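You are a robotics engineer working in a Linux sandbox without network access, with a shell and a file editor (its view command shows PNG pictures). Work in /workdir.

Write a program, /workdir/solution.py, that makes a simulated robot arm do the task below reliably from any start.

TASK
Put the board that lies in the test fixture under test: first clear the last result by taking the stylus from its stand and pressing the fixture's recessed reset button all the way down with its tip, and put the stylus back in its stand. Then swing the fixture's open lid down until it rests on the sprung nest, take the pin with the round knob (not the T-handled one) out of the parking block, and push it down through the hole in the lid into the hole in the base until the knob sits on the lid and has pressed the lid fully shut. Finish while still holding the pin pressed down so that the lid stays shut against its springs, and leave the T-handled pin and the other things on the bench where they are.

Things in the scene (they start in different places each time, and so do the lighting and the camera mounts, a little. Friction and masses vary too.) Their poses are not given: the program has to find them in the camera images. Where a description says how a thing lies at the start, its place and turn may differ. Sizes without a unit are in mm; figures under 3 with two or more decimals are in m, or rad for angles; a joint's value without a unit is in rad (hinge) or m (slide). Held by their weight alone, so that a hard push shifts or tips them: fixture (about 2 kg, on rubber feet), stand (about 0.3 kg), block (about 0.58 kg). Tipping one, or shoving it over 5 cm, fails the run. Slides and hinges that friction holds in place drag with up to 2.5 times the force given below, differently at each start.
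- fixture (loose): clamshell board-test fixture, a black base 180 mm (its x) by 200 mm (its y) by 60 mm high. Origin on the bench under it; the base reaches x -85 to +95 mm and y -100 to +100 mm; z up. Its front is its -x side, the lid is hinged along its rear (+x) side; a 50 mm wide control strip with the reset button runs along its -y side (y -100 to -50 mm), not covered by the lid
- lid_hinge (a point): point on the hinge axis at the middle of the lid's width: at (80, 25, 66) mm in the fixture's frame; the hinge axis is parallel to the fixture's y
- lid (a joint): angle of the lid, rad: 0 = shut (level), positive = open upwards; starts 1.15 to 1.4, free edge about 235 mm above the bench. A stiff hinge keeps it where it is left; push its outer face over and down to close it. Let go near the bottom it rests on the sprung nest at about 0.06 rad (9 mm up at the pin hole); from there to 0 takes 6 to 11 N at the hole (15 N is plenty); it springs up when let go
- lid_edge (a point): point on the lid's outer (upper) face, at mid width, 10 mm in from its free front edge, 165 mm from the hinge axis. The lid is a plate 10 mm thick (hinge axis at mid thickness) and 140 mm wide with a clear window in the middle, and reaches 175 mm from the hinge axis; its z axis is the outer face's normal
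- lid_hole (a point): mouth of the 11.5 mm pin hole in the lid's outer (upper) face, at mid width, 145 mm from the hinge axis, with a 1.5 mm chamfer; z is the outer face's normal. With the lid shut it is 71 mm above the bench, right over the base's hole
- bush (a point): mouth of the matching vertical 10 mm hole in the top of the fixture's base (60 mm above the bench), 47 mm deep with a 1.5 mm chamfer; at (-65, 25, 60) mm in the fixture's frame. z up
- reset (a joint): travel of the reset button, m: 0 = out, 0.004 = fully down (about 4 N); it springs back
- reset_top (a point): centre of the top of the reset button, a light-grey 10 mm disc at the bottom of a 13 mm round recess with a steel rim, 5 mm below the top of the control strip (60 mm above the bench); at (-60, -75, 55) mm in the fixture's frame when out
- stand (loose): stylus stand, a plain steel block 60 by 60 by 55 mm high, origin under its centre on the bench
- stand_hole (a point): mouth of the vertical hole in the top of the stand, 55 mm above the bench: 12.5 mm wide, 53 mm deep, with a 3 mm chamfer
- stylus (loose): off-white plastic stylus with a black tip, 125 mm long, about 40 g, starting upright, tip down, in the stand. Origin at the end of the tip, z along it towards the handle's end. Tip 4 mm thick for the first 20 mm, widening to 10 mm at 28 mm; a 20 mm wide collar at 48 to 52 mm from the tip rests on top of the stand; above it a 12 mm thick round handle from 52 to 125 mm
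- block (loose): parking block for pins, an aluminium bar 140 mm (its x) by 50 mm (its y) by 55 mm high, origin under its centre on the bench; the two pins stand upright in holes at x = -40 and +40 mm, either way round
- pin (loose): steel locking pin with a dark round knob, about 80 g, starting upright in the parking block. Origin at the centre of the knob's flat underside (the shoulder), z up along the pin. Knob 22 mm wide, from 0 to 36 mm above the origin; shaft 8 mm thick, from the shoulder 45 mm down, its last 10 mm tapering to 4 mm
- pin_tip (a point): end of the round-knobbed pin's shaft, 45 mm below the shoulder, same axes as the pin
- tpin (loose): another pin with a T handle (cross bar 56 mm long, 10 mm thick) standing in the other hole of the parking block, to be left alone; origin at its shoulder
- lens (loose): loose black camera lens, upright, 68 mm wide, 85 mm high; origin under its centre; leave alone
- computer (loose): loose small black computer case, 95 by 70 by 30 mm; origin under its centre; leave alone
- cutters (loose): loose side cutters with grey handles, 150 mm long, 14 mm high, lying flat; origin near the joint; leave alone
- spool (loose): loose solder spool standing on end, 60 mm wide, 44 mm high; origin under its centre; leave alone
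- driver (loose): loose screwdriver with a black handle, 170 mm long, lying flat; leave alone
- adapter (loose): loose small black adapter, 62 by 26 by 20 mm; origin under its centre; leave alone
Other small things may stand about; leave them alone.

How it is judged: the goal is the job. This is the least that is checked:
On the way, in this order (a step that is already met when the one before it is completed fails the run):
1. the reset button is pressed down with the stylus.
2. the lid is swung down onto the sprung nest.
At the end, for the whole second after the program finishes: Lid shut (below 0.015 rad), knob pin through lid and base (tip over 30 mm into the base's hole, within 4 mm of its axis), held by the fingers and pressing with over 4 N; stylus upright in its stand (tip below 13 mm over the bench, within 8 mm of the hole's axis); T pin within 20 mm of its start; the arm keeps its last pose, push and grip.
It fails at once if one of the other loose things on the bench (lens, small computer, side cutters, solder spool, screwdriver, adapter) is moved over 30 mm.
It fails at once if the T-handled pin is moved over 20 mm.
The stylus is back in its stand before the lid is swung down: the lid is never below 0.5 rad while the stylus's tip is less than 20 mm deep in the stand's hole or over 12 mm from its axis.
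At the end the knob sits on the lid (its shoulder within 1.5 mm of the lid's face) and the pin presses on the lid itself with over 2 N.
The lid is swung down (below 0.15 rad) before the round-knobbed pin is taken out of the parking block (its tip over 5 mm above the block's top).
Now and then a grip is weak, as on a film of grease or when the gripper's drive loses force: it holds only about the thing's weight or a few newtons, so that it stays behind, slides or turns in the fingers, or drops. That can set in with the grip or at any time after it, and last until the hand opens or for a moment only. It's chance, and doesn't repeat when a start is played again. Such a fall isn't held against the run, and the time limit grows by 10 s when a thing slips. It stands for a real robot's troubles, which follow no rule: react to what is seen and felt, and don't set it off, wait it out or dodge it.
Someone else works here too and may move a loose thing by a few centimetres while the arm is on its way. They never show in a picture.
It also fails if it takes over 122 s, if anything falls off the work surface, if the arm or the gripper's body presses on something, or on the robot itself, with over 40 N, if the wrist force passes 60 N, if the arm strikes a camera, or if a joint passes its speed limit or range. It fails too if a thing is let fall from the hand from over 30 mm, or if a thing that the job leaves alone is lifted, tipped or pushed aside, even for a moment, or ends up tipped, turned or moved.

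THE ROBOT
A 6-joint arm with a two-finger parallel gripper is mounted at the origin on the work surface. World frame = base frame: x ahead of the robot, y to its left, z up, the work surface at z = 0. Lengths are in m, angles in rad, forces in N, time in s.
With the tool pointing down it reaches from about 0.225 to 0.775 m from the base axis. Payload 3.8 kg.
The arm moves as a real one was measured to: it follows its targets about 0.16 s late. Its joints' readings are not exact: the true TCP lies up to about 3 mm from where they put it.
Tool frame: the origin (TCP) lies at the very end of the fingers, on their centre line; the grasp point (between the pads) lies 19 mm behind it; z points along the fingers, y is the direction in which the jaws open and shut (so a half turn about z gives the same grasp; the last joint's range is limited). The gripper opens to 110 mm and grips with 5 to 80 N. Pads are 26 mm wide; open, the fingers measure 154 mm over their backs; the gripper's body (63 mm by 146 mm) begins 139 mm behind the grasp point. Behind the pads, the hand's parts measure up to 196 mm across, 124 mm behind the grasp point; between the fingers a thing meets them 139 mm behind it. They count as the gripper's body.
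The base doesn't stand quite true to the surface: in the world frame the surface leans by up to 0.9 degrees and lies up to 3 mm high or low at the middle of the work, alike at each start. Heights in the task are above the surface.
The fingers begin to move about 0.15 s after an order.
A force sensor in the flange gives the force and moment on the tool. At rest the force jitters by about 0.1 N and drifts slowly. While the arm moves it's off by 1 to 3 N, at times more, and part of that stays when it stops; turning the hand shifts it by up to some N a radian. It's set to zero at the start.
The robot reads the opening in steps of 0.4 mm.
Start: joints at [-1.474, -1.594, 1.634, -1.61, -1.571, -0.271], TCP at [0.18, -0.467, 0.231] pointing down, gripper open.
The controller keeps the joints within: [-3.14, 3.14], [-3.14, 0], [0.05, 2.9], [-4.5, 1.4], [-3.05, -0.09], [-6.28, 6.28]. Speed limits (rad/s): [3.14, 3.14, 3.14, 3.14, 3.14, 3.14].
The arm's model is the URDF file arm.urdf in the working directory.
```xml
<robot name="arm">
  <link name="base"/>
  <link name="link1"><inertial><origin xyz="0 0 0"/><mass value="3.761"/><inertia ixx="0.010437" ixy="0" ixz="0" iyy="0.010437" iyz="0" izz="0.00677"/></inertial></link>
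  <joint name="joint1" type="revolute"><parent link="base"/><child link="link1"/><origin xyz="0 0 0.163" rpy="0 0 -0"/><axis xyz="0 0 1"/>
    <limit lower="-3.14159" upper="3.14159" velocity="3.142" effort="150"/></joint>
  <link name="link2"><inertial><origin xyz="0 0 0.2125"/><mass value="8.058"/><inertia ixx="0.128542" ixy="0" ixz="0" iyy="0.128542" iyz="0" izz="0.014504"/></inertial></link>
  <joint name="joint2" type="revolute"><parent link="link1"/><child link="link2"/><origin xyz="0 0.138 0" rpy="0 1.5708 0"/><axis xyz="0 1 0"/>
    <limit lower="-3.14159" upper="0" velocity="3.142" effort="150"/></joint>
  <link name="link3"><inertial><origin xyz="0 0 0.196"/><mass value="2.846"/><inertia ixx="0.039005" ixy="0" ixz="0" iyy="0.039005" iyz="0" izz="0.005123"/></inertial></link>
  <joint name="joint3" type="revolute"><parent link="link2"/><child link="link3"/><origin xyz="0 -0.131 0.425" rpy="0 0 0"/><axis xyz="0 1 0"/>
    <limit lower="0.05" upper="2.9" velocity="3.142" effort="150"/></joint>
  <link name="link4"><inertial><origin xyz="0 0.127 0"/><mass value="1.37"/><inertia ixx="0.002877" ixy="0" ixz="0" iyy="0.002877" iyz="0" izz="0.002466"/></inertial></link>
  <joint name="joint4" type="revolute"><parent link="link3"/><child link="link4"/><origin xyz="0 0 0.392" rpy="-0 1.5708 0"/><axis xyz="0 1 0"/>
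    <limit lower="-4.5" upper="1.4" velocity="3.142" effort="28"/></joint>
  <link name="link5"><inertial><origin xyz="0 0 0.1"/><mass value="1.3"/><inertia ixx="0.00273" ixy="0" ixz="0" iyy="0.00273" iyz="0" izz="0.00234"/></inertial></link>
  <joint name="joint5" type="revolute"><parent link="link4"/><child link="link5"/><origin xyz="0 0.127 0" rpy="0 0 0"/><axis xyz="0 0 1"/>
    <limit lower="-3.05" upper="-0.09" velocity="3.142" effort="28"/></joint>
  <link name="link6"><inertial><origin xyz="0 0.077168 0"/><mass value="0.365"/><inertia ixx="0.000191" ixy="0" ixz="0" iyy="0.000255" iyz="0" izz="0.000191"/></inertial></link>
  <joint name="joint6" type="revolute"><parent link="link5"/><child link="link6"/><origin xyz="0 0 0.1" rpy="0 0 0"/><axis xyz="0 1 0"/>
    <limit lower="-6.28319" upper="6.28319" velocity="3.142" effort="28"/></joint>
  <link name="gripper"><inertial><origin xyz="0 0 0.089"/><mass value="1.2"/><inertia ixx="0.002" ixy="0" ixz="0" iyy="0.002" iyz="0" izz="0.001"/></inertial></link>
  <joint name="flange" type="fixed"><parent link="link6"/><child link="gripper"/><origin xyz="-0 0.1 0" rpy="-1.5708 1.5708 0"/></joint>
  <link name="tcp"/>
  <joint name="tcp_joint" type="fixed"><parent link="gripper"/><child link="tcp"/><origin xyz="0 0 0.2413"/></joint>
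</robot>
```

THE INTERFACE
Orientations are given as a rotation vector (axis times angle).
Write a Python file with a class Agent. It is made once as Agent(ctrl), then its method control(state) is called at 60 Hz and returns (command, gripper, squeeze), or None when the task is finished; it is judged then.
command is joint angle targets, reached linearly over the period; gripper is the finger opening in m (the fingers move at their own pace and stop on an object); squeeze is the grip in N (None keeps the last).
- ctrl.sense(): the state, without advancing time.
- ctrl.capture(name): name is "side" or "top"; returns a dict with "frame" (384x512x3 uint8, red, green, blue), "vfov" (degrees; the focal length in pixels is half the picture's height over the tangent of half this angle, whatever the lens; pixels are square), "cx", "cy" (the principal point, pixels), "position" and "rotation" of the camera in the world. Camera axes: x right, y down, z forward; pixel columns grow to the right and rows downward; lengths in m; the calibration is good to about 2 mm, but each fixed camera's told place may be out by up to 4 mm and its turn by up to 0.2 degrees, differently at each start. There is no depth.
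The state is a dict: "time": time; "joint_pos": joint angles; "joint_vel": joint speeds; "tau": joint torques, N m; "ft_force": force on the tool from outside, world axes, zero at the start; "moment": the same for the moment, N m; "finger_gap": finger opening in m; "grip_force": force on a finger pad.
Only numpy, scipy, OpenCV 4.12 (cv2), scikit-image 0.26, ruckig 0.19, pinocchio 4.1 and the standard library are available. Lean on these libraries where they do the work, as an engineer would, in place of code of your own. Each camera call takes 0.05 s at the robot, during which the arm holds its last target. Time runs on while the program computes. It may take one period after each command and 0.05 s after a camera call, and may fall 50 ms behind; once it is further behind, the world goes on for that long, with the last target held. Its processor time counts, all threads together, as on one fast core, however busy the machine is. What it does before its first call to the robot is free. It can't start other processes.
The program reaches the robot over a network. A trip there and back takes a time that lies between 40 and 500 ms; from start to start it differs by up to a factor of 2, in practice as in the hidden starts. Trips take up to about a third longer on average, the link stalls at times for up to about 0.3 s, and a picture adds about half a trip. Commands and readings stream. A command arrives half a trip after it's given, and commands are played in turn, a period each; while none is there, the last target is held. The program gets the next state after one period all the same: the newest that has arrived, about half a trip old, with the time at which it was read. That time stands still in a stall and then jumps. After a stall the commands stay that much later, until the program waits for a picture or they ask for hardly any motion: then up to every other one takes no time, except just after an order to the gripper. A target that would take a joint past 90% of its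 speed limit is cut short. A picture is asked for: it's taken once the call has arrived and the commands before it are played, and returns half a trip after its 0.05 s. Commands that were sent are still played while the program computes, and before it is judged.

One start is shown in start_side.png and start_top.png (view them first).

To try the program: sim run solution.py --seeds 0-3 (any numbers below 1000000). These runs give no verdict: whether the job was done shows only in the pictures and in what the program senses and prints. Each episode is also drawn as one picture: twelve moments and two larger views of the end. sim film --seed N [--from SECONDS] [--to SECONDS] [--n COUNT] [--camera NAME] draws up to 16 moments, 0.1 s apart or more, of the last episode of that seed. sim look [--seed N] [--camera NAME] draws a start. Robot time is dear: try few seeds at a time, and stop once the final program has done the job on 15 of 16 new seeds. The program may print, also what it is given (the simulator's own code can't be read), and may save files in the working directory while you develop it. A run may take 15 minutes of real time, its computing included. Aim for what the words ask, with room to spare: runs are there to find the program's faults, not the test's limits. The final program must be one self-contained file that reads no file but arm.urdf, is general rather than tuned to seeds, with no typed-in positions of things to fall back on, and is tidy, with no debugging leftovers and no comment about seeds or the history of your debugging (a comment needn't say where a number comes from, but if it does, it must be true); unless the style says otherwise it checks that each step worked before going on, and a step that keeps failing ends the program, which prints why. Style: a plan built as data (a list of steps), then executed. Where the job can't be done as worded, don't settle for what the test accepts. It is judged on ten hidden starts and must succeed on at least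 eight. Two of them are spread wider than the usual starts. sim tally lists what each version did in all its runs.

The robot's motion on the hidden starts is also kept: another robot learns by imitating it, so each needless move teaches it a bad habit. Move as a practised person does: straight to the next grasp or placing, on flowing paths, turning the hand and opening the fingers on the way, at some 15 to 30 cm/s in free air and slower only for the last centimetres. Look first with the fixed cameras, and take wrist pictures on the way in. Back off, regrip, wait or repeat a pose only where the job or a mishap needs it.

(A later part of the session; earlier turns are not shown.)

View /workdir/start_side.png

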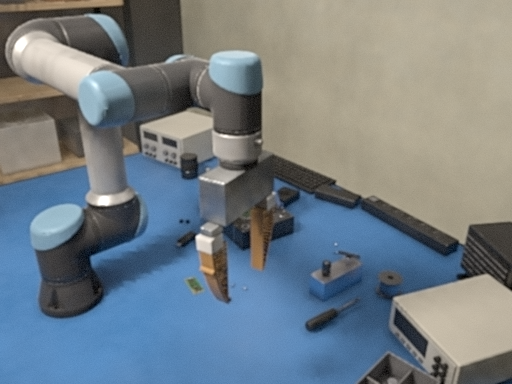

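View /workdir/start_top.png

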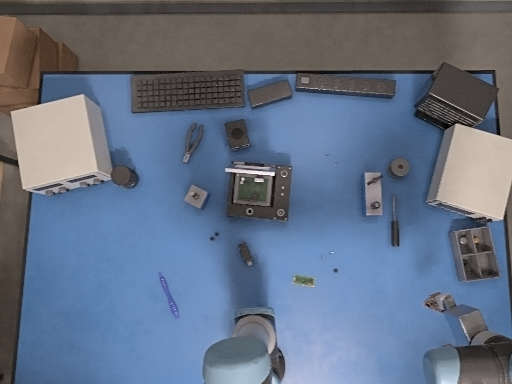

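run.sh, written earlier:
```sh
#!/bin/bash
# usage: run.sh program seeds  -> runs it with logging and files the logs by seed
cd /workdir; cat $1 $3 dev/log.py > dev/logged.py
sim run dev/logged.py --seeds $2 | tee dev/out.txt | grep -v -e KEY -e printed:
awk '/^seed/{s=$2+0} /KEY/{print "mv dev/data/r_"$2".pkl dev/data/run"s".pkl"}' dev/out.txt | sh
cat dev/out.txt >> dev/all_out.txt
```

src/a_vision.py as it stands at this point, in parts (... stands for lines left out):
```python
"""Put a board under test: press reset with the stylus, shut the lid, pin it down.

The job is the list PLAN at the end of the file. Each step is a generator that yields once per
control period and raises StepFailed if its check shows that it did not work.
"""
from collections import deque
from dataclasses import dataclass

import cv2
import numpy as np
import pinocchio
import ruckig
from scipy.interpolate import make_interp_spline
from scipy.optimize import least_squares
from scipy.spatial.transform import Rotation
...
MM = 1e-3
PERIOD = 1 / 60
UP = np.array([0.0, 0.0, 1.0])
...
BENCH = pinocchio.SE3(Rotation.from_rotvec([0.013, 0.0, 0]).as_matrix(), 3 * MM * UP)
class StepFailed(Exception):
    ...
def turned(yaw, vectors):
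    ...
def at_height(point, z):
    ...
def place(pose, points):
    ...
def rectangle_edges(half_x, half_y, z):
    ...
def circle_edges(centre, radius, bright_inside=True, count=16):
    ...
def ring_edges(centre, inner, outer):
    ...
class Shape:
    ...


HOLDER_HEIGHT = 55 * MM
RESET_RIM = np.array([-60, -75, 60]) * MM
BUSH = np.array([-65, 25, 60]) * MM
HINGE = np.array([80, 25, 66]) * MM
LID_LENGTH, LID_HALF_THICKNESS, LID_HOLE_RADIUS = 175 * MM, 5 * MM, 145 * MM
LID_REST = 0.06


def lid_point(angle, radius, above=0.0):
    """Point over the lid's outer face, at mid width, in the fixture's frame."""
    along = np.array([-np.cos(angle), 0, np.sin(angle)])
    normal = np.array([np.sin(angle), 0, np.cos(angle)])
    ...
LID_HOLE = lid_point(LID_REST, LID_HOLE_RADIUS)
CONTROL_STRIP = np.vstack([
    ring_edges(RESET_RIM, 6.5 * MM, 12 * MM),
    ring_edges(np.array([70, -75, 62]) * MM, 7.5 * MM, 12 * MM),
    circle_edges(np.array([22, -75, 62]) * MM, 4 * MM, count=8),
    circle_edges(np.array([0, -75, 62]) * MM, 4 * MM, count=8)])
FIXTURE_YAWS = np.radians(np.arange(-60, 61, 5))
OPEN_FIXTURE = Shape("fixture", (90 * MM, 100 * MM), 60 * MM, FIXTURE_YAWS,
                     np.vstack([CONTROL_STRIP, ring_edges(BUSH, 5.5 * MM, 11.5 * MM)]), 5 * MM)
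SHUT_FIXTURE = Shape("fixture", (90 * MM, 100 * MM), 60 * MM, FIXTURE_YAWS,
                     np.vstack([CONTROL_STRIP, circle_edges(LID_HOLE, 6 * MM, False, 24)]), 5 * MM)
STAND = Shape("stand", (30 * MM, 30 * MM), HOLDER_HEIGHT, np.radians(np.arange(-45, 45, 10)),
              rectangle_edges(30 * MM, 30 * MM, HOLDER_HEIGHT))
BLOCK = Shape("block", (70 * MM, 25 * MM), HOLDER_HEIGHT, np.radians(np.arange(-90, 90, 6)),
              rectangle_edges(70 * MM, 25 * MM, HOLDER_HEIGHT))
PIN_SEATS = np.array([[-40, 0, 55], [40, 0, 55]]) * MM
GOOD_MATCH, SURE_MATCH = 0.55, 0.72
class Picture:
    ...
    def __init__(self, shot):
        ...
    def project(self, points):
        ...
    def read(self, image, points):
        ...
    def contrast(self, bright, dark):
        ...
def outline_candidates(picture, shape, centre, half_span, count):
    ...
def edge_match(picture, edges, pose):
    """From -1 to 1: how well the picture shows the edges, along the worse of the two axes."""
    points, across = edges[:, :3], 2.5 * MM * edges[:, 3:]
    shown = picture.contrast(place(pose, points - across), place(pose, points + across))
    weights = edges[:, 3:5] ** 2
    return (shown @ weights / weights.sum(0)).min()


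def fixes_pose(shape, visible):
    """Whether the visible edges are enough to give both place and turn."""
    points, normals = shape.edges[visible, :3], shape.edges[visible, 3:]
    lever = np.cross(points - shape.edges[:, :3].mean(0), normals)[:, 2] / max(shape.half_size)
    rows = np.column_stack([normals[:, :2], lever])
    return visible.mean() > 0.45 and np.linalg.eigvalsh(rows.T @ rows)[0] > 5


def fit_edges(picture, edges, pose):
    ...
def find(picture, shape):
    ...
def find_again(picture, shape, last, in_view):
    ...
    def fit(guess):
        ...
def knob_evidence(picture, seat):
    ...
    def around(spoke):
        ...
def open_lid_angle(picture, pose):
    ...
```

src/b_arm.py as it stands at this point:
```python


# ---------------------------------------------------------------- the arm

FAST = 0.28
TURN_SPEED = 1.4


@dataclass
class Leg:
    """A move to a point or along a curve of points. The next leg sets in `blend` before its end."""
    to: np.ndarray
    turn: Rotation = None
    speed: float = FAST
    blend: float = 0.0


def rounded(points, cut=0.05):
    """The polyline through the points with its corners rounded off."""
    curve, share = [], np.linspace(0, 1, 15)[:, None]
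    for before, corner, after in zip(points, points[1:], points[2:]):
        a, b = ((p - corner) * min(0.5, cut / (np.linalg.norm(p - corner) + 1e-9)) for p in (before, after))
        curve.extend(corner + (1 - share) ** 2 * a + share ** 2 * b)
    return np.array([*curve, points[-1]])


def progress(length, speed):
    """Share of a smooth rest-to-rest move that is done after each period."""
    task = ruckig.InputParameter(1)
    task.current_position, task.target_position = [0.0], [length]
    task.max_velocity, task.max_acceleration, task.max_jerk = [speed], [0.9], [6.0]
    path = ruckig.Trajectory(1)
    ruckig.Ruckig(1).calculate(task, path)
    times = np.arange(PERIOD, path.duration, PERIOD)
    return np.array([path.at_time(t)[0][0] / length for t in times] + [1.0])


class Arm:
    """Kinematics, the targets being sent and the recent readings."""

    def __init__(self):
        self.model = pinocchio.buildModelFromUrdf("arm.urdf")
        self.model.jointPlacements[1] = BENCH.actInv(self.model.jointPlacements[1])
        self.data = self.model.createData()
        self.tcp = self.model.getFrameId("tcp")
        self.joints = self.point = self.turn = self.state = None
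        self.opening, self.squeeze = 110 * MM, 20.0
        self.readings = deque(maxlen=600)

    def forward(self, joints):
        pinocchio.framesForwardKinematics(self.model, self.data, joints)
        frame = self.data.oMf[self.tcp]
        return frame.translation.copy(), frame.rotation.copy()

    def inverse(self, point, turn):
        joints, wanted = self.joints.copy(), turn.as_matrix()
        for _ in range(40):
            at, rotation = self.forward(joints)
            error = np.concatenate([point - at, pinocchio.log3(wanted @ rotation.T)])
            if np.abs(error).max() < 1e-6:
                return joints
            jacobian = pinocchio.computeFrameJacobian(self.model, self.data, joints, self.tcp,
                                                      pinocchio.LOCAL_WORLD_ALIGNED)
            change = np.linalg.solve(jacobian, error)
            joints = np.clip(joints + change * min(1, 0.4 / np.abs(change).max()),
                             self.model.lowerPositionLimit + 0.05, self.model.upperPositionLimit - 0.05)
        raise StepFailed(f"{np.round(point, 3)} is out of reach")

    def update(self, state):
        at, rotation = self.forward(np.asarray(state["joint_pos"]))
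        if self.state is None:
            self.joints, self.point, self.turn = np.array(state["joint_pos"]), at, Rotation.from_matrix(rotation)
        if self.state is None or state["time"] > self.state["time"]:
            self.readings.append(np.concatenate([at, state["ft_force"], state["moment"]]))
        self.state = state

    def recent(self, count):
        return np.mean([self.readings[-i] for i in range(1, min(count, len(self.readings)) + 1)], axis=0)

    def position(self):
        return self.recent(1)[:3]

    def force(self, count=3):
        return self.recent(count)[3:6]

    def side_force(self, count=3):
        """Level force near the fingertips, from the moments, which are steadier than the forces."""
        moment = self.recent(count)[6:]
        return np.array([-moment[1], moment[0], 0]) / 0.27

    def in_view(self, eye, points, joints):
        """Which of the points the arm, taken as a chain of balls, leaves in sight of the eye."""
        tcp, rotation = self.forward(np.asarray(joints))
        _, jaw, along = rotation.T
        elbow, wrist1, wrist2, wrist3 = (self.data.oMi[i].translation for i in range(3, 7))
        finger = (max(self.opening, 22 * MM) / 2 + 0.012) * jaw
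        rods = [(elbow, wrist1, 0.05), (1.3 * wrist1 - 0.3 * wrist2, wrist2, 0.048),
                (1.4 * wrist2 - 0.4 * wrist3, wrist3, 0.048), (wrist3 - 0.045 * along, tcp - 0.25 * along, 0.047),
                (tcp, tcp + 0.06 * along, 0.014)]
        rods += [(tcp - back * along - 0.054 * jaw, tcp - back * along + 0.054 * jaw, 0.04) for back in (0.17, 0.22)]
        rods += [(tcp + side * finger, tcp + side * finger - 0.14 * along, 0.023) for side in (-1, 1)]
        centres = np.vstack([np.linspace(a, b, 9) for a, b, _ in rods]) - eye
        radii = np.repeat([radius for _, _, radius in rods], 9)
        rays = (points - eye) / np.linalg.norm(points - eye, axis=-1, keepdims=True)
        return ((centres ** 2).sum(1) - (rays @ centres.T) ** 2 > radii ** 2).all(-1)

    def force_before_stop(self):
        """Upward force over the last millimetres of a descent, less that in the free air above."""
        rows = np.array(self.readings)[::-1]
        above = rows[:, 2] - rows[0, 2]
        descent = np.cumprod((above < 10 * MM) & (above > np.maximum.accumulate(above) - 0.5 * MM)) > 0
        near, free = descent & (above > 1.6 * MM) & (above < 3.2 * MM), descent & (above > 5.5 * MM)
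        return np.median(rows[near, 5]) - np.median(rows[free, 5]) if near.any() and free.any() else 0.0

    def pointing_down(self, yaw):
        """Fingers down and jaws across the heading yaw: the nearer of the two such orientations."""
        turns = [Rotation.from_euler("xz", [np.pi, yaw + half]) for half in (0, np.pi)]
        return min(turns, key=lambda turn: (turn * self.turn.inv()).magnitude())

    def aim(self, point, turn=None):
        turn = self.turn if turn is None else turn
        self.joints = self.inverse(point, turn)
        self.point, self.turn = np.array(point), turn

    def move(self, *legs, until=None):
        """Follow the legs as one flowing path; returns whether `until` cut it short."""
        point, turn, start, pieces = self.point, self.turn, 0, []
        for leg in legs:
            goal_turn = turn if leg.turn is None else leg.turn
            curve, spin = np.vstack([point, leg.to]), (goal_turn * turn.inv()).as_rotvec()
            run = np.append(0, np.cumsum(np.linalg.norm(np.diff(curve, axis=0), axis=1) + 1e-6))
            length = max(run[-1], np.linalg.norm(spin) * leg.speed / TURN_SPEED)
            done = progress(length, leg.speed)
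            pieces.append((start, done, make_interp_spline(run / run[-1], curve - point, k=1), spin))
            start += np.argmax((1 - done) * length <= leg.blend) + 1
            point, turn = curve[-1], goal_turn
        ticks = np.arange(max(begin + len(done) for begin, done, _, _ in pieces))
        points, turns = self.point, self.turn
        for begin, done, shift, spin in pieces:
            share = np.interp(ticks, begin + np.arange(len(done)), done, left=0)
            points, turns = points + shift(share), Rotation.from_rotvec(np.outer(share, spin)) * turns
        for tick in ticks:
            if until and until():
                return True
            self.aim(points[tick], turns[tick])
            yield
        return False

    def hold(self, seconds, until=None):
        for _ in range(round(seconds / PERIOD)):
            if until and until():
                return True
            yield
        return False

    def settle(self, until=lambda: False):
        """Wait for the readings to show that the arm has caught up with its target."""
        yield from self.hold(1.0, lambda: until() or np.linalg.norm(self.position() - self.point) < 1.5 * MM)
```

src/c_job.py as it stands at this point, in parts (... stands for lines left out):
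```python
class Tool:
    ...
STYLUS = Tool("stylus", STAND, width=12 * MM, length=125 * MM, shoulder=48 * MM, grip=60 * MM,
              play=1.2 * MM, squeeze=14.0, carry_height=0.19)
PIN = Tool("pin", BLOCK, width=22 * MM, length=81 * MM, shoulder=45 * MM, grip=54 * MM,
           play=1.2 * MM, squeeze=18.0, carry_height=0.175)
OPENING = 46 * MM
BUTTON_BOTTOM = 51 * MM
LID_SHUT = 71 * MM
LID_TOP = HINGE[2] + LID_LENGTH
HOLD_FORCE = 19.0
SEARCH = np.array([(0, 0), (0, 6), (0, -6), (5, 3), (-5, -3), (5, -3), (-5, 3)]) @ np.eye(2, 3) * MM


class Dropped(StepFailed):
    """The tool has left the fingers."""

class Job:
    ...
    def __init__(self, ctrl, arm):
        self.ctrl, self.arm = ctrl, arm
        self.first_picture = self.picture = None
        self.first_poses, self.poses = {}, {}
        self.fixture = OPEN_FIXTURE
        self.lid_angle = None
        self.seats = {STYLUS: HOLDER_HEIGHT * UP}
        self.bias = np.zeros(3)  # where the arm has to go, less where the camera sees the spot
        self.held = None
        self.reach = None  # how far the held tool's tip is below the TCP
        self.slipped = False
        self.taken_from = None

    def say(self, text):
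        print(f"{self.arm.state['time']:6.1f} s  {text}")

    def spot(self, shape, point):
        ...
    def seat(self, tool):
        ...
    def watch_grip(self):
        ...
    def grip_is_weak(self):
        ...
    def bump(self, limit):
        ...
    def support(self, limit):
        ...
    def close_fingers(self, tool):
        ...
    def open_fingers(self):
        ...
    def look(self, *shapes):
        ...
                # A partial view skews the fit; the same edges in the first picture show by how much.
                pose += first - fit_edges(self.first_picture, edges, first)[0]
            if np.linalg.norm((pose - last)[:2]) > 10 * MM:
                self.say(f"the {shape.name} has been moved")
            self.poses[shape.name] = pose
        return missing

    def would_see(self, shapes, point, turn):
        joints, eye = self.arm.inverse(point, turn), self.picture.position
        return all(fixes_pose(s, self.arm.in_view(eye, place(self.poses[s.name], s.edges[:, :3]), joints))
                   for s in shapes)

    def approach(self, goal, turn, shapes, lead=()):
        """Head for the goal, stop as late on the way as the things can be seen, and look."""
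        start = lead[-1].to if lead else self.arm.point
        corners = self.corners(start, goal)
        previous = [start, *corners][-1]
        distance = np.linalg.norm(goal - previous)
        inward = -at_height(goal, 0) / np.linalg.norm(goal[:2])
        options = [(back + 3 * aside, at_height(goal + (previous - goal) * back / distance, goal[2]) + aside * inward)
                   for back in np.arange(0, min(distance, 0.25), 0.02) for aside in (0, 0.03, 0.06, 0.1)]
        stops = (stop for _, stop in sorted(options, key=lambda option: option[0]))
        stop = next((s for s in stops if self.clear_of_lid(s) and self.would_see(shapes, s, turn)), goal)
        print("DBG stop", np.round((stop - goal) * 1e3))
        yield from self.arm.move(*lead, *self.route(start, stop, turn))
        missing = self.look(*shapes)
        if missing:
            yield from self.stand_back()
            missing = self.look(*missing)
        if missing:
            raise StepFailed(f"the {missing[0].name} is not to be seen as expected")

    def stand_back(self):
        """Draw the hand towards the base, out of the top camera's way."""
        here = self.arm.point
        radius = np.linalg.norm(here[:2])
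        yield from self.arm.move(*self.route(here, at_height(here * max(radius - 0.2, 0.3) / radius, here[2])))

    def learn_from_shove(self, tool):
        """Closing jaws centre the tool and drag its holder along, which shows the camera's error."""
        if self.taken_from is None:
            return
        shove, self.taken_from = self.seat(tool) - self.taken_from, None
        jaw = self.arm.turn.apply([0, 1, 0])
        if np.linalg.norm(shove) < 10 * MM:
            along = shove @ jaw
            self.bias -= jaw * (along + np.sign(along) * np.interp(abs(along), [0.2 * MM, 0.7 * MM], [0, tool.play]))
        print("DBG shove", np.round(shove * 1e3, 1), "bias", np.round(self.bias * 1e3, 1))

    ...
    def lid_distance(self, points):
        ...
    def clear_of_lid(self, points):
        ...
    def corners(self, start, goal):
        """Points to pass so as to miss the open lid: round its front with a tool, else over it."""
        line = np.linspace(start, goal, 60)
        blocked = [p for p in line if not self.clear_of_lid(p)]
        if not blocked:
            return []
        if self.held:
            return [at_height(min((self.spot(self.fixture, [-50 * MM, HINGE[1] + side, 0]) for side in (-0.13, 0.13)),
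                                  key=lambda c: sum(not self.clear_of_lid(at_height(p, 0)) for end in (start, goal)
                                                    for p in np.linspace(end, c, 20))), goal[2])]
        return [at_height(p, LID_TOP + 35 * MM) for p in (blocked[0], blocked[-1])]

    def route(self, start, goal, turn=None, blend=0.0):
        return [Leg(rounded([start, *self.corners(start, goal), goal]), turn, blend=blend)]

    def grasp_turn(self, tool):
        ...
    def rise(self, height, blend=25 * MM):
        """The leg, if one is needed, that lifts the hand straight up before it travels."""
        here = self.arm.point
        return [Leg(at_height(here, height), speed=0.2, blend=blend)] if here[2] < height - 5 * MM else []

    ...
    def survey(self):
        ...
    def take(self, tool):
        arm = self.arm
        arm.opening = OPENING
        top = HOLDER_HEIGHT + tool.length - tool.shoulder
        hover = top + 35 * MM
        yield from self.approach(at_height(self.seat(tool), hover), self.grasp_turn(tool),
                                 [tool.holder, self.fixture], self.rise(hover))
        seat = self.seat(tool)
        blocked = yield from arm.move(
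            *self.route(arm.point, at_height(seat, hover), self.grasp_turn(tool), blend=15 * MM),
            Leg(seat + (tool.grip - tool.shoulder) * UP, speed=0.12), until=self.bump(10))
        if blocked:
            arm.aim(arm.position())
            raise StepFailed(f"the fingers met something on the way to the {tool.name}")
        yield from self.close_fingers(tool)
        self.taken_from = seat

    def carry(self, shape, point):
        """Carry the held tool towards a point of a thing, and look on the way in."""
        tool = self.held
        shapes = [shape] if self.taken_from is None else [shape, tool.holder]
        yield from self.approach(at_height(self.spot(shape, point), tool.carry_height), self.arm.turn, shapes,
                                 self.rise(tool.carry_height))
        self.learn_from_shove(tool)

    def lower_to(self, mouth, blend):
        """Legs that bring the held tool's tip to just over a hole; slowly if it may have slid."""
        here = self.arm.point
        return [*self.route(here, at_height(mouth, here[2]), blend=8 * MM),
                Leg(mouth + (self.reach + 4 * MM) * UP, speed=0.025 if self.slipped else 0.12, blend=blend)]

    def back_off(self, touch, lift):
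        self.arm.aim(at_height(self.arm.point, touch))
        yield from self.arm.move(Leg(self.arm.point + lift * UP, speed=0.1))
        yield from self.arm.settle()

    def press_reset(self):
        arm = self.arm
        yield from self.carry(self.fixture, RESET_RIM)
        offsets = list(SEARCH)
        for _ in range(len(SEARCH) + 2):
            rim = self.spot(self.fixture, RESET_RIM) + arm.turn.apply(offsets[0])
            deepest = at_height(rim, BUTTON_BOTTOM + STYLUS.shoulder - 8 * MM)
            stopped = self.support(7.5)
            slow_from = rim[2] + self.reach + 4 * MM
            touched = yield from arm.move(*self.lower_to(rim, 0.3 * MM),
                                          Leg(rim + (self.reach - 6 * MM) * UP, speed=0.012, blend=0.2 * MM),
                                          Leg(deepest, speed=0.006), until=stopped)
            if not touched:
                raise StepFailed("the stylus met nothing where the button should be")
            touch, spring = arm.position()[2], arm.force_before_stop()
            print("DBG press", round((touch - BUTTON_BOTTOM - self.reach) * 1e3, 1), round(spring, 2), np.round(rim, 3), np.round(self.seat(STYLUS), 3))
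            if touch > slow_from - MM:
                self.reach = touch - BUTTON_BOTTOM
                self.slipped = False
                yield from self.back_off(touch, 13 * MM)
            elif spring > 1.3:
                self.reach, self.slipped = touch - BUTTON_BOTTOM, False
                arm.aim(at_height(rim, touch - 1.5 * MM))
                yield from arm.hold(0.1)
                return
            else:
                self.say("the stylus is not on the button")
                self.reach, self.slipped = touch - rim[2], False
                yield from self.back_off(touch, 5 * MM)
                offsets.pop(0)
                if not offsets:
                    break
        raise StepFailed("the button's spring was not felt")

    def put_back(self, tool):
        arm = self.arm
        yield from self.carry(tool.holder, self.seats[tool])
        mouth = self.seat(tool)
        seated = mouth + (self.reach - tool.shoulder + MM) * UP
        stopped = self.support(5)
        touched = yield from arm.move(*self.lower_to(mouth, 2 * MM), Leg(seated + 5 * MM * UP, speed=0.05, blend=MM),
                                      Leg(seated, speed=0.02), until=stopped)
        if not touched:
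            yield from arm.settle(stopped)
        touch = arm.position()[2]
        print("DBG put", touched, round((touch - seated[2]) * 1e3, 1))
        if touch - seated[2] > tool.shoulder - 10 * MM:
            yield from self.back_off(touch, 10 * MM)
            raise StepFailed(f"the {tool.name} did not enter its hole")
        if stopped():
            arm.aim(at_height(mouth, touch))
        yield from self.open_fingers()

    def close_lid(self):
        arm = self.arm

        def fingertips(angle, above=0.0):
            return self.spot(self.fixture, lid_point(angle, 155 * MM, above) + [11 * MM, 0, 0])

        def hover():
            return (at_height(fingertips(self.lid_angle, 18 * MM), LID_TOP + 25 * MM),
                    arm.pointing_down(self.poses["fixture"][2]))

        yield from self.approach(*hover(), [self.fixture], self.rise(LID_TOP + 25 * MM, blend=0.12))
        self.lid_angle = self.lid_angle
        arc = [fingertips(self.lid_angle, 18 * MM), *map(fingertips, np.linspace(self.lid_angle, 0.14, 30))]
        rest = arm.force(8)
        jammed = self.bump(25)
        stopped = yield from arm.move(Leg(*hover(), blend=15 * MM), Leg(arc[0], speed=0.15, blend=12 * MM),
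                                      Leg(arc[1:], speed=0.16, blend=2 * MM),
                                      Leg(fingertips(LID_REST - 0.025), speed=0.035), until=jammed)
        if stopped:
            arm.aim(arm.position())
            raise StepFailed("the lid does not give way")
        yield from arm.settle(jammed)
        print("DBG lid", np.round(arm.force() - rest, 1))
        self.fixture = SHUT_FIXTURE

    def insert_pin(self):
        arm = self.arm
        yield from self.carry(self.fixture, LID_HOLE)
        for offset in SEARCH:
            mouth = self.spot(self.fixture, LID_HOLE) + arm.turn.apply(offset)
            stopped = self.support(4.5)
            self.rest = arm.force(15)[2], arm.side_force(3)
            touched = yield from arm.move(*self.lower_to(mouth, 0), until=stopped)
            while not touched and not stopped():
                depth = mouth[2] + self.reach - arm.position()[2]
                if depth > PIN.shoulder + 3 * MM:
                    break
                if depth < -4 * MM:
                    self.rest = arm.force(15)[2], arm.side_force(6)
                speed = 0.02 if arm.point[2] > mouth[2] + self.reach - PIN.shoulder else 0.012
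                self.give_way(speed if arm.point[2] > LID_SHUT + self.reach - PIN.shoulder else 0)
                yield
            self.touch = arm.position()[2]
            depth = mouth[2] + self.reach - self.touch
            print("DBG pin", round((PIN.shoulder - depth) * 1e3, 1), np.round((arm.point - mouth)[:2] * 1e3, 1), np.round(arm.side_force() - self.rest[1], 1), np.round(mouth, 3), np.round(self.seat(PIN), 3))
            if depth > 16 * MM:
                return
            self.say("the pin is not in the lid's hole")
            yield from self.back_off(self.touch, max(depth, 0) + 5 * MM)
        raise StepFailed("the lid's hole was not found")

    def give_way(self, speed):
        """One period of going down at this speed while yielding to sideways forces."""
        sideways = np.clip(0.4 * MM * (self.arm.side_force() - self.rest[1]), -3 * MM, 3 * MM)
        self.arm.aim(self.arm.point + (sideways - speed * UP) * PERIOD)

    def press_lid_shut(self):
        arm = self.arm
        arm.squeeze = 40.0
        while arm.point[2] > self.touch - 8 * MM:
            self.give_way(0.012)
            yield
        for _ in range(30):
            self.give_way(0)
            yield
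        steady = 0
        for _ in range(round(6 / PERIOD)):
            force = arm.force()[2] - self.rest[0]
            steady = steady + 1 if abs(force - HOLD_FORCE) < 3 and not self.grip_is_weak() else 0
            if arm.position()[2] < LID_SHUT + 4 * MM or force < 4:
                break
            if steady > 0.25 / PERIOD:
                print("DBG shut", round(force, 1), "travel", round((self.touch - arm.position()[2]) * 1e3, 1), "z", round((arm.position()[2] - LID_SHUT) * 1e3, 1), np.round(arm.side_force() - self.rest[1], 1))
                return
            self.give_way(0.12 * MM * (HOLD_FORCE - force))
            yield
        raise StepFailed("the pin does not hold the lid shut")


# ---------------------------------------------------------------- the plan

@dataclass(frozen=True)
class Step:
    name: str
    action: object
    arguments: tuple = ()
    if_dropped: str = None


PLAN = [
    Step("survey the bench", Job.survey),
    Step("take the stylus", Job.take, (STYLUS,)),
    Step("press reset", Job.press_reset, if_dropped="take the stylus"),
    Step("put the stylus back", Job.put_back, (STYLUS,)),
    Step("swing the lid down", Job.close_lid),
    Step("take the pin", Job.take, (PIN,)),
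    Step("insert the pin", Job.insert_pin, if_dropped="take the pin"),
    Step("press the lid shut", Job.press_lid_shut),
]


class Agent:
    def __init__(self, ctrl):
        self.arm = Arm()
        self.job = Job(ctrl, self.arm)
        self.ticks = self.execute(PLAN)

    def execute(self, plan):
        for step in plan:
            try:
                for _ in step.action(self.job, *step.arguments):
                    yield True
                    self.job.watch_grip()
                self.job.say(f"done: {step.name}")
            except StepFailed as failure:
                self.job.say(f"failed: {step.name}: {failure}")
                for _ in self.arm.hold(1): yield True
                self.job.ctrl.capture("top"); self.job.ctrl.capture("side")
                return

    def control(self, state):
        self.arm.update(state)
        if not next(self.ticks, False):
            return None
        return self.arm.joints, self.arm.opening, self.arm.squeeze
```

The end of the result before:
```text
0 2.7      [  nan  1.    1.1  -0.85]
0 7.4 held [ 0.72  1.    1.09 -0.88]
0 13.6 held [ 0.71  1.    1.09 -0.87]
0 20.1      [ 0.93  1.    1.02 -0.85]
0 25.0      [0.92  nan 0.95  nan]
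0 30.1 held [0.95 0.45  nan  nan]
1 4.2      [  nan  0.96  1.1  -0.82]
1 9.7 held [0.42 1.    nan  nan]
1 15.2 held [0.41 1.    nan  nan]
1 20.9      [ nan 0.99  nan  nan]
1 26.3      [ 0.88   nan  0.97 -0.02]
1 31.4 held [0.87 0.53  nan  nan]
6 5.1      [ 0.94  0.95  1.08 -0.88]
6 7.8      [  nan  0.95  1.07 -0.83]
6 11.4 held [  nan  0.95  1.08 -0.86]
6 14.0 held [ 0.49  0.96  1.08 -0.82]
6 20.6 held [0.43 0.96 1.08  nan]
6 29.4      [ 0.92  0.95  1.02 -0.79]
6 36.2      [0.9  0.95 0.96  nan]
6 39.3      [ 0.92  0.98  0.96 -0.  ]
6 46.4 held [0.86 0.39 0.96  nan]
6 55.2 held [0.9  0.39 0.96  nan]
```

```bash
cd /workdir; python3 - <<'E'
def between(s,a,b,new):
    i=s.index(a); j=s.index(b,i) if b else len(s); return s[:i]+new+s[j:]
s=open('src/a_vision.py').read()
s=s.replace("return visible.mean() > 0.45 and np.linalg.eigvalsh(rows.T @ rows)[0] > 5","return visible.mean() > 0.33 and np.linalg.eigvalsh(rows.T @ rows)[0] > 2.5")
s=s.replace("LID_REST = 0.06","LID_REST = 0.055")
open('src/a_vision.py','w').write(s)
s=open('src/b_arm.py').read()
s=s.replace('''    def pointing_down''','''    def last_height_free(self, limit):
        """Height of the TCP when the upward force was last below the limit."""
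        return next((row[2] for row in reversed(self.readings) if row[5] < limit), self.position()[2])

    def pointing_down''')
open('src/b_arm.py','w').write(s)

s=open('src/c_job.py').read()
s=s.replace("HOLD_FORCE = 19.0","HOLD_FORCE = 20.0\nMAX_REACH = 0.775")
s=s.replace("        self.taken_from = None\n\n    def say","        self.taken_from = None\n        self.pin_in_lid = False\n        self.free_forces = None  # upward and level force readings with the pin touching nothing\n        self.knob_landed = None  # height of the TCP when the knob came down on the lid\n\n    def say")
s=between(s,"    def would_see","    def stand_back",'''    def would_see(self, wanted, point, turn):
        """Whether a hand at this pose leaves the wanted share of each thing in view."""
        joints = self.arm.inverse(point, turn)
        for shape, share in wanted.items():
            visible = self.arm.in_view(self.picture.position, place(self.poses[shape.name], shape.edges[:, :3]), joints)
            if visible.mean() < share or not fixes_pose(shape, visible, 1.5):
                return False
        return True

    def approach(self, goal, turn, wanted, lead=()):
        """Head for the goal, stop as late on the way as the things can be seen, and look."""
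        start = lead[-1].to if lead else self.arm.point
        way_back = at_height([start, *self.corners(start, goal)][-1] - goal, 0)
        distance = np.linalg.norm(way_back) + 1e-6
        inward = -at_height(goal, 0) / np.linalg.norm(goal[:2])
        offsets = [way_back * back / distance + aside * inward
                   for back in np.arange(0, min(distance, 0.25), 0.02) for aside in np.arange(0, 0.13, 0.02)]
        offsets.sort(key=lambda offset: 2 * np.linalg.norm(offset) + np.linalg.norm(way_back - offset))
        stop = next((goal + o for o in offsets if self.clear_of_lid(goal + o)
                     and self.would_see(wanted, goal + o, turn)), goal)
        print("DBG stop", np.round((stop - goal) * 1e3))
        yield from self.arm.move(*lead, self.route(start, stop, turn))
        yield from self.make_sure_of(*wanted)

    def make_sure_of(self, *shapes):
        missing = self.look(*shapes)
        if missing:
            self.say(f"no clear view of the {missing[0].name}; standing back")
            yield from self.stand_back()
            missing = self.look(*missing)
        if missing:
            raise StepFailed(f"the {missing[0].name} is not to be seen")

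    def has_moved(self, shape):
        before = self.poses[shape.name]
        yield from self.make_sure_of(shape)
        return np.linalg.norm((self.poses[shape.name] - before) * [1, 1, 0.1]) > 3 * MM

''')
s=between(s,"        here = self.arm.point\n        radius","    def learn_from",'''        here = at_height(self.arm.point, max(self.arm.point[2], STYLUS.carry_height))
        radius = np.linalg.norm(here[:2])
        back = at_height(here * max(radius - 0.2, 0.3) / radius, here[2])
        yield from self.arm.move(*self.rise(here[2]), self.route(here, back))

''')
s=s.replace("return [Leg(rounded([start, *self.corners(start, goal), goal]), turn, blend=blend)]","return Leg(rounded([start, *self.corners(start, goal), goal]), turn, blend=blend)").replace("*self.route(","self.route(")
s=s.replace('''        line = np.linspace(start, goal, 60)
        blocked = [p for p in line if not self.clear_of_lid(p)]
''','''        at_ends = self.lid_distance(np.array([p for p in (start, goal) if p[2] < LID_TOP] or [np.zeros(3)])).min()
        blocked = [p for p in np.linspace(start, goal, 60)
                   if not self.clear_of_lid(p) and self.lid_distance(p) < at_ends - 5 * MM]
''')
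s=s.replace("hover = top + 35 * MM","hover = top + 22 * MM").replace("[tool.holder, self.fixture], self.rise(hover))","{tool.holder: 0.4}, self.rise(hover, 12 * MM))").replace("self.grasp_turn(tool), blend=15 * MM","self.grasp_turn(tool), blend=10 * MM")
s=s.replace("shapes = [shape] if self.taken_from is None else [shape, tool.holder]","wanted = {shape: 0.45} if self.taken_from is None else {shape: 0.45, tool.holder: 0.7}").replace("self.arm.turn, shapes,","self.arm.turn, wanted,")
s=between(s,"    def lower_to",None,'''    def lower_to(self, mouth, blend):
        """Legs that bring the held tool's tip to just over a hole; slowly if it may have slid."""
        here = self.arm.point
        return [self.route(here, at_height(mouth, here[2]), blend=8 * MM),
                Leg(mouth + (self.reach + 4 * MM) * UP, speed=0.03 if self.slipped else 0.12, blend=blend)]

    def back_off(self, touch, lift):
        self.arm.aim(at_height(self.arm.point, touch))
        yield from self.arm.move(Leg(self.arm.point + lift * UP, speed=0.1))
        yield from self.arm.settle()

    def press_reset(self):
        """Lower the stylus until it stops; the button is told by its spring's travel before the stop."""
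        arm = self.arm
        yield from self.carry(self.fixture, RESET_RIM)
        misses = 0
        for _ in range(len(SEARCH)):
            rim = self.spot(self.fixture, RESET_RIM) + arm.turn.apply(SEARCH[misses])
            deepest = at_height(rim, BUTTON_BOTTOM + STYLUS.shoulder - 4 * MM)
            stopped = self.support(7.5)
            touched = yield from arm.move(*self.lower_to(rim, 0.3 * MM),
                                          Leg(rim + (self.reach - 6 * MM) * UP, speed=0.012, blend=0.2 * MM),
                                          Leg(deepest, speed=0.007), until=stopped)
            if not touched:
                yield from arm.settle(stopped)
            touch, spring = arm.position()[2], arm.force_before_stop()
            early = touch - self.reach - BUTTON_BOTTOM
            print("DBG press", round(early * 1e3, 1), round(spring, 2))
            if stopped() and spring > 1.3 and early < 12 * MM:
                self.reach, self.slipped = touch - BUTTON_BOTTOM, False
                arm.aim(at_height(rim, touch - 2 * MM))
                yield from arm.hold(0.15)
                return
            self.say("the button's spring was not felt")
            yield from self.back_off(touch, max(15 * MM - early, 13 * MM))
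            if (yield from self.has_moved(self.fixture)):
                misses = 0
            elif early > 11 * MM:
                self.say("the stylus has slid down in the fingers")
                self.reach = touch - BUTTON_BOTTOM - 3 * MM
            else:
                misses += 1
        raise StepFailed("the button was not found with the stylus")

    def put_back(self, tool):
        """Lower the tool into its holder and let go once it has gone in."""
        arm = self.arm
        yield from self.carry(tool.holder, self.seats[tool])
        misses = 0
        for _ in range(len(SEARCH)):
            mouth = self.seat(tool) + 1.5 * SEARCH[misses]
            seated = mouth + (self.reach - tool.shoulder + MM) * UP
            stopped = self.support(5)
            touched = yield from arm.move(*self.lower_to(mouth, MM),
                                          Leg(mouth + (self.reach - 8 * MM) * UP, speed=0.022, blend=0.5 * MM),
                                          Leg(seated + 5 * MM * UP, speed=0.03 if self.slipped else 0.05, blend=MM),
                                          Leg(seated, speed=0.025), until=stopped)
            if not touched:
                yield from arm.settle(stopped)
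            touch = arm.position()[2]
            print("DBG put", touched, round((touch - seated[2]) * 1e3, 1))
            if touch - seated[2] < tool.shoulder - 12 * MM:
                if stopped():
                    arm.aim(at_height(mouth, touch))
                yield from self.open_fingers()
                return
            self.say(f"the {tool.name} did not go into its hole")
            yield from self.back_off(touch, 10 * MM)
            misses = 0 if (yield from self.has_moved(tool.holder)) else misses + 1
        raise StepFailed(f"the hole in the {tool.holder.name} was not found")

    def close_lid(self):
        """Reach behind the lid and draw it down with the fingertips until the nest pushes back."""
        arm = self.arm

        def fingertips(angle, above=0.0):
            return self.spot(self.fixture, lid_point(angle, 155 * MM, above) + [11 * MM, 0, 0])

        def behind_lid(height):
            spots = [fingertips(self.lid_angle, gap * MM) for gap in (34, 28, 22, 16, 10)]
            return at_height(next((s for s in spots if np.linalg.norm(s[:2]) < MAX_REACH), spots[-1]), height)

        hover = LID_TOP + 25 * MM
        yield from self.approach(behind_lid(hover), arm.pointing_down(self.poses["fixture"][2]),
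                                 {self.fixture: 0.4}, self.rise(hover, blend=0.1))
        arc = [fingertips(angle) for angle in np.linspace(self.lid_angle, 0.14, 30)]
        jammed, on_nest = self.bump(25), self.support(4.5)
        if (yield from arm.move(Leg(behind_lid(hover), arm.pointing_down(self.poses["fixture"][2]), blend=15 * MM),
                                Leg(behind_lid(arc[0][2]), speed=0.15, blend=15 * MM),
                                Leg(arc, speed=0.16, blend=2 * MM),
                                Leg(fingertips(LID_REST - 0.022), speed=0.035), until=jammed)):
            arm.aim(arm.position())
            raise StepFailed("the lid does not give way")
        yield from arm.settle(jammed)
        print("DBG lid", on_nest())
        if not on_nest():
            yield from self.stand_back()
            self.look(SHUT_FIXTURE)
            if not lid_is_down(self.picture, self.poses["fixture"]):
                raise StepFailed("the lid is still up")
        self.fixture = SHUT_FIXTURE

    def insert_pin(self):
        """Lower the pin through the lid, yielding sideways, until its knob lands on the lid."""
        arm = self.arm
        if self.pin_in_lid:
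            return
        yield from self.carry(self.fixture, LID_HOLE)
        misses = 0
        for _ in range(len(SEARCH)):
            mouth = self.spot(self.fixture, LID_HOLE) + arm.turn.apply(SEARCH[misses])
            lowest = LID_SHUT + self.reach - PIN.shoulder
            free = arm.force(15)[2]
            self.free_forces = free, arm.side_force()
            yield from arm.move(*self.lower_to(mouth, 0), until=self.support(4.5))
            while arm.force()[2] < free + 4.5 and arm.position()[2] > lowest + MM:
                if arm.position()[2] - self.reach > mouth[2] + 6 * MM and not self.slipped:
                    self.free_forces = free, arm.side_force(6)
                left = arm.point[2] - lowest
                self.give_way(0.02 if left > 8 * MM else 0.012 if left > 0 else 0)
                yield
            touch = arm.last_height_free(free + 3.5)
            depth = mouth[2] + self.reach - touch
            print("DBG pin", round((PIN.shoulder - depth) * 1e3, 1), np.round((arm.point - mouth)[:2] * 1e3, 1), np.round(arm.side_force() - self.free_forces[1], 1))
            if depth > 16 * MM and arm.force()[2] > free + 2:
                self.pin_in_lid, self.knob_landed = True, touch
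                return
            self.say("the pin is not in the lid's hole")
            yield from self.back_off(touch, max(depth, 0) + 8 * MM)
            self.reach = np.clip(touch - mouth[2], self.reach, PIN.length)
            misses = 0 if (yield from self.has_moved(self.fixture)) else misses + 1
        raise StepFailed("the lid's hole was not found")

    def give_way(self, speed):
        """One period of going down at this speed while yielding to sideways forces."""
        sideways = np.clip(0.4 * MM * (self.arm.side_force() - self.free_forces[1]), -3 * MM, 3 * MM)
        self.arm.aim(self.arm.point + (sideways - speed * UP) * PERIOD)

    def press_lid_shut(self):
        """Push the knob through the nest's travel and settle on a steady force against the stop."""
        arm = self.arm
        if self.knob_landed > LID_HOLE[2] + 21 * MM:
            raise StepFailed("only the end of the knob is left between the fingers")
        arm.aim(at_height(arm.point, max(arm.point[2], self.knob_landed - 9 * MM)))
        arm.squeeze = 40.0
        while arm.point[2] > self.knob_landed - 9 * MM:
            self.give_way(0.012)
            yield
        for _ in range(round(0.45 / PERIOD)):
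            self.give_way(0)
            yield
        steady = 0
        for _ in range(round(6 / PERIOD)):
            force, height = arm.force()[2] - self.free_forces[0], arm.position()[2]
            if height < LID_SHUT + 4.5 * MM or force < 5:
                raise StepFailed("the pin slides in the fingers")
            wanted = HOLD_FORCE if self.knob_landed - height > 6.5 * MM else 1.5 * HOLD_FORCE
            steady = steady + 1 if abs(force - wanted) < 3.5 and not self.grip_is_weak() else 0
            if steady > 0.3 / PERIOD:
                print("DBG shut", round(force, 1), "travel", round((self.knob_landed - height) * 1e3, 1), "z", round((height - LID_SHUT) * 1e3, 1), np.round(arm.side_force() - self.free_forces[1], 1))
                if self.knob_landed - height < 4.5 * MM:
                    raise StepFailed("the pin stops before the lid is shut")
                return
            self.give_way(0.12 * MM * (wanted - force))
            yield
        raise StepFailed("the push on the lid does not settle")

    def regrip_pin(self):
        """Let the pin stand in the lid's hole and grip its knob anew."""
        arm = self.arm
        yield from self.open_fingers()
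        yield from arm.move(Leg(at_height(arm.point, LID_HOLE[2] + PIN.grip - PIN.shoulder), speed=0.05))
        yield from arm.settle()
        self.free_forces, self.knob_landed = (arm.force(6)[2], arm.side_force(6)), arm.point[2]
        yield from self.close_fingers(PIN)

    def retrieve(self, tool):
        yield from self.stand_back()
        yield from self.arm.hold(1)
        self.look(); self.ctrl.capture("side")


# ---------------------------------------------------------------- the plan

@dataclass(frozen=True)
class Step:
    """An action of the Job, and the steps to take before trying it again after a mishap."""
    name: str
    action: Callable
    arguments: tuple = ()
    if_failed: tuple = ()
    if_dropped: tuple = ()


RETRIEVE_STYLUS = Step("retrieve the stylus", Job.retrieve, (STYLUS,))
RETRIEVE_PIN = Step("retrieve the pin", Job.retrieve, (PIN,))
TAKE_STYLUS = Step("take the stylus", Job.take, (STYLUS,))
TAKE_PIN = Step("take the pin", Job.take, (PIN,))
RETURN_STYLUS = Step("put the stylus back", Job.put_back, (STYLUS,), if_dropped=(RETRIEVE_STYLUS,))
REGRIP_PIN = Step("grip the pin anew", Job.regrip_pin)

PLAN = [
    Step("survey the bench", Job.survey),
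    TAKE_STYLUS,
    Step("press reset", Job.press_reset,
         if_failed=(RETURN_STYLUS, TAKE_STYLUS), if_dropped=(RETRIEVE_STYLUS, TAKE_STYLUS)),
    RETURN_STYLUS,
    Step("swing the lid down", Job.close_lid),
    TAKE_PIN,
    Step("insert the pin", Job.insert_pin, if_dropped=(RETRIEVE_PIN, TAKE_PIN)),
    Step("press the lid shut", Job.press_lid_shut, if_failed=(REGRIP_PIN,), if_dropped=(REGRIP_PIN,)),
]
TRIES = 3


class Agent:
    def __init__(self, ctrl):
        self.arm = Arm()
        self.job = Job(ctrl, self.arm)
        self.periods = self.execute(PLAN)

    def execute(self, plan):
        job, queue, failures = self.job, list(plan), Counter()
        while queue:
            step = queue.pop(0)
            try:
                for _ in step.action(job, *step.arguments):
                    yield True
                    job.watch_grip()
                job.say(f"done: {step.name}")
            except StepFailed as failure:
                failures[step.name] += 1
                if failures[step.name] == TRIES:
                    job.say(f"giving up, '{step.name}' failed {TRIES} times: {failure}")
                    return
                job.say(f"'{step.name}' failed: {failure}")
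                queue[:0] = [*(step.if_dropped if isinstance(failure, Dropped) else step.if_failed), step]

    def control(self, state):
        self.arm.update(state)
        if not next(self.periods, False):
            return None
        return self.arm.joints, self.arm.opening, self.arm.squeeze
''')
open('src/c_job.py','w').write(s)
s=open('src/a_vision.py').read()
s=s.replace("from collections import deque","from collections import Counter, deque\nfrom collections.abc import Callable")
s=s.replace("def fixes_pose(shape, visible):","def fixes_pose(shape, visible, margin=1.0):").replace("[0] > 2.5","[0] > 2.5 * margin")
s+='''

def lid_is_down(picture, pose):
    """Whether the bright lid covers the black front of the base."""
    lid = LID_HOLE + np.outer([-45, -35, -25, 25, 35, 45], [0, MM, 0])
    strip = RESET_RIM + np.outer([22, 30, 38, 46, 96, 104], [MM, 0, 0])
    return picture.contrast(place(pose, lid), place(pose, strip)).mean() > 0.6
'''
open('src/a_vision.py','w').write(s)
E
sed -i 's/-e KEY -e printed:/-e KEY -e printed: -e done: -e drawn/' dev/run.sh
cat src/[abc]_*.py > dev/e.py; dev/run.sh dev/e.py 2,4,5,7-15 | grep -v -e "DBG look" -e "DBG stop" -e "DBG {" -e "DBG lid True"| sed 's/peaks.*limit)://'
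```

```text
seed 2: ran (55.11 s, 0.47 s of it while the program computed)
   {'wrist_N': 23.59, 'joint_speed': 0.25}; upsets: ['fixture was moved 19 mm at 20.7 s']
       7.0 s  the grip on the stylus gave way; it may have slid
       7.8 s  'press reset' failed: the stylus slipped out of the fingers
      16.8 s  no clear view of the fixture; standing back
    DBG shove [ 0.  -0.5  0. ] bias [0.2 1.  0. ]
    DBG press 7.0 0.2
      21.8 s  the button's spring was not felt
      22.5 s  no clear view of the fixture; standing back
      24.5 s  the fixture has been moved
    DBG press -2.3 2.89
    DBG put False 1.3
    DBG shove [-0.2  1.3  0. ] bias [-0.3 -1.4 -0. ]
    DBG pin -1.6 [0. 0.] [0. 0. 0.]
    DBG shut 22.2 travel 7.5 z 7.9 [-6.1  1.3  0. ]
seed 4: ran (46.02 s, 0.41 s of it while the program computed)
   {'wrist_N': 17.72, 'joint_speed': 0.3}
    DBG shove [ 0.1 -0.1  0. ] bias [0.  0.1 0. ]
    DBG press -0.7 2.48
    DBG put False 1.2
      27.5 s  the grip on the pin gave way; it may have slid
      28.2 s  'insert the pin' failed: the pin slipped out of the fingers
    DBG shove [-0.2 -1.4  0. ] bias [0.1 2.7 0. ]
    DBG pin 0.9 [ 0.9 -1.7] [ 0.6 -1.4  0. ]
    DBG shut 18.7 travel 9.9 z 8.0 [-3.3 -0.6  0. ]
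seed 5: ran (41.82 s, 0.41 s of it while the program computed)
   {'wrist_N': 16.21, 'joint_speed': 0.3}
    DBG shove [-0.2  1.3  0. ] bias [ 0.3 -2.5 -0. ]
    DBG press -0.6 2.59
    DBG put False 1.4
      25.5 s  the grip on the pin gave way; it may have slid
      26.1 s  'insert the pin' failed: the pin slipped out of the fingers
      32.8 s  the grip on the pin gave way; it may have slid
    DBG shove [ 0.4 -3.6  0. ] bias [-0.2  2.3  0. ]
    DBG pin 3.7 [ 1.  -2.5] [ 1.1 -1.6  0. ]
    DBG shut 17.2 travel 8.0 z 12.7 [-4.4  1.2  0. ]
seed 7: ran (49.12 s, 0.47 s of it while the program computed)
   {'wrist_N': 20.17, 'joint_speed': 0.29}
    DBG shove [-0.5 -4.   0. ] bias [0.5 5.3 0. ]
    DBG press -1.4 3.06
    DBG put False 1.4
      30.4 s  the grip on the pin gave way; it may have slid
      31.1 s  'insert the pin' failed: the pin slipped out of the fingers
    DBG shove [0.6 4.6 0. ] bias [-0.4 -0.5 -0. ]
    DBG pin 5.5 [0.6 1.4] [0.5 1.8 0. ]
      44.3 s  'press the lid shut' failed: the pin slides in the fingers
    DBG shut 17.8 travel 7.7 z 9.2 [-4.4  1.   0. ]
seed 8: ran (37.06 s, 0.47 s of it while the program computed)
   {'wrist_N': 32.76, 'joint_speed': 0.45}; upsets: ['fixture was moved 16 mm at 7.8 s']
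    DBG shove [-0.2  0.4  0. ] bias [-0.2 -0.3 -0. ]
    DBG press 8.5 0.47
       8.7 s  the button's spring was not felt
       9.4 s  the fixture has been moved
    DBG press -0.7 2.84
    DBG put False 1.4
    DBG shove [ 0.1 -0.6  0. ] bias [0.3 0.6 0. ]
    DBG pin -2.1 [0.7 0.5] [0.3 0.9 0. ]
    DBG shut 18.3 travel 6.9 z 8.0 [ 5.6 -1.4  0. ]
seed 9: ran (45.33 s, 0.51 s of it while the program computed)
   {'wrist_N': 34.01, 'joint_speed': 0.34}; upsets: ['fixture was moved 22 mm at 11.1 s']
    DBG shove [0.5 0.9 0. ] bias [-0.5 -2.1 -0. ]
    DBG press 8.5 -0.03
      11.9 s  the button's spring was not felt
      12.7 s  no clear view of the fixture; standing back
      14.7 s  the fixture has been moved
    DBG press -0.9 2.06
    DBG put False 1.3
    DBG shove [ 0.3 -0.4  0. ] bias [-0.4 -1.8 -0. ]
    DBG pin -1.5 [-0.  0.] [-0.5  0.1  0. ]
    DBG shut 18.0 travel 6.6 z 8.9 [ 5.5 -0.9  0. ]
seed 10: ran (35.28 s, 0.38 s of it while the program computed)
   {'wrist_N': 16.67, 'joint_speed': 0.25}
    DBG shove [ 0.2 -0.7  0. ] bias [0.1 1.7 0. ]
    DBG press -0.8 1.89
    DBG put False 1.5
    DBG shove [ 0.  -0.2  0. ] bias [0.1 1.9 0. ]
    DBG pin 0.1 [ 0.8 -0.8] [-0.  -0.5  0. ]
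    DBG shut 17.5 travel 9.6 z 7.4 [-2.3  0.6  0. ]
seed 11: ran (34.28 s, 0.42 s of it while the program computed)
   {'wrist_N': 32.41, 'joint_speed': 0.24}
    DBG shove [0.2 0.2 0. ] bias [-0.  -0.2 -0. ]
    DBG press -0.5 2.39
    DBG put False 1.1
    DBG shove [-0.1 -1.2  0. ] bias [0.4 2.1 0. ]
    DBG pin -2.2 [ 0. -0.] [-0.1  0.3  0. ]
    DBG shut 20.6 travel 6.6 z 8.1 [ 4.9 -0.7  0. ]
seed 12: ran (46.31 s, 0.38 s of it while the program computed)
   {'wrist_N': 47.21, 'joint_speed': 0.26}
    DBG shove [-0.1  0.1  0. ] bias [-0.  -0.1 -0. ]
    DBG press -2.0 2.82
    DBG put False 1.3
    DBG shove [0.4 1.3 0. ] bias [-0.8 -2.5 -0. ]
    DBG pin -2.1 [-0.4  0.7] [-0.7  0.2  0. ]
      41.2 s  'press the lid shut' failed: the push on the lid does not settle
    DBG shut 28.9 travel 5.3 z 11.6 [6.4 1.  0. ]
seed 13: ran (44.36 s, 0.54 s of it while the program computed)
   {'wrist_N': 23.29, 'joint_speed': 0.39}; upsets: ['fixture was moved 32 mm at 6.4 s']
       4.6 s  the grip on the stylus gave way; it may have slid
       6.7 s  no clear view of the fixture; standing back
       8.3 s  the fixture has been moved
    DBG shove [0.2 0.6 0. ] bias [-0.9 -1.4 -0. ]
    DBG press -10.1 1.01
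      15.0 s  the button's spring was not felt
    DBG press -1.3 1.92
      18.2 s  the grip on the stylus gave way; it may have slid
    DBG put False 1.3
    DBG shove [-0.2 -0.2  0. ] bias [-0.6 -1.  -0. ]
    DBG pin -1.8 [ 0. -0.] [-0.4 -0.   0. ]
    DBG shut 19.3 travel 7.6 z 7.6 [0.7 0.3 0. ]
seed 14: ran (40.63 s, 0.37 s of it while the program computed)
   {'wrist_N': 23.9, 'joint_speed': 0.36}
    DBG shove [-1.3  4.4  0. ] bias [ 1.8 -5.5 -0. ]
    DBG press -1.0 2.09
    DBG put False 1.4
    DBG shove [ 0.2 -0.3  0. ] bias [ 1.6 -5.  -0. ]
    DBG pin -0.8 [-0.1  0.6] [-0.6  1.8  0. ]
    DBG shut 16.9 travel 7.6 z 8.5 [ 2.7 -0.9  0. ]
seed 15: ran (37.37 s, 0.41 s of it while the program computed)
   {'wrist_N': 20.93, 'joint_speed': 0.46}
    DBG shove [-0.5  4.7  0. ] bias [ 1.4 -5.7 -0. ]
    DBG press -1.2 2.58
    DBG put False 1.2
    DBG shove [ 1.  -3.4  0. ] bias [ 0.3 -1.2 -0. ]
    DBG pin 0.8 [ 0.3 -1.3] [-0.2 -0.3  0. ]
    DBG shut 21.4 travel 9.5 z 8.3 [-5.5  1.   0. ]
12 run
```

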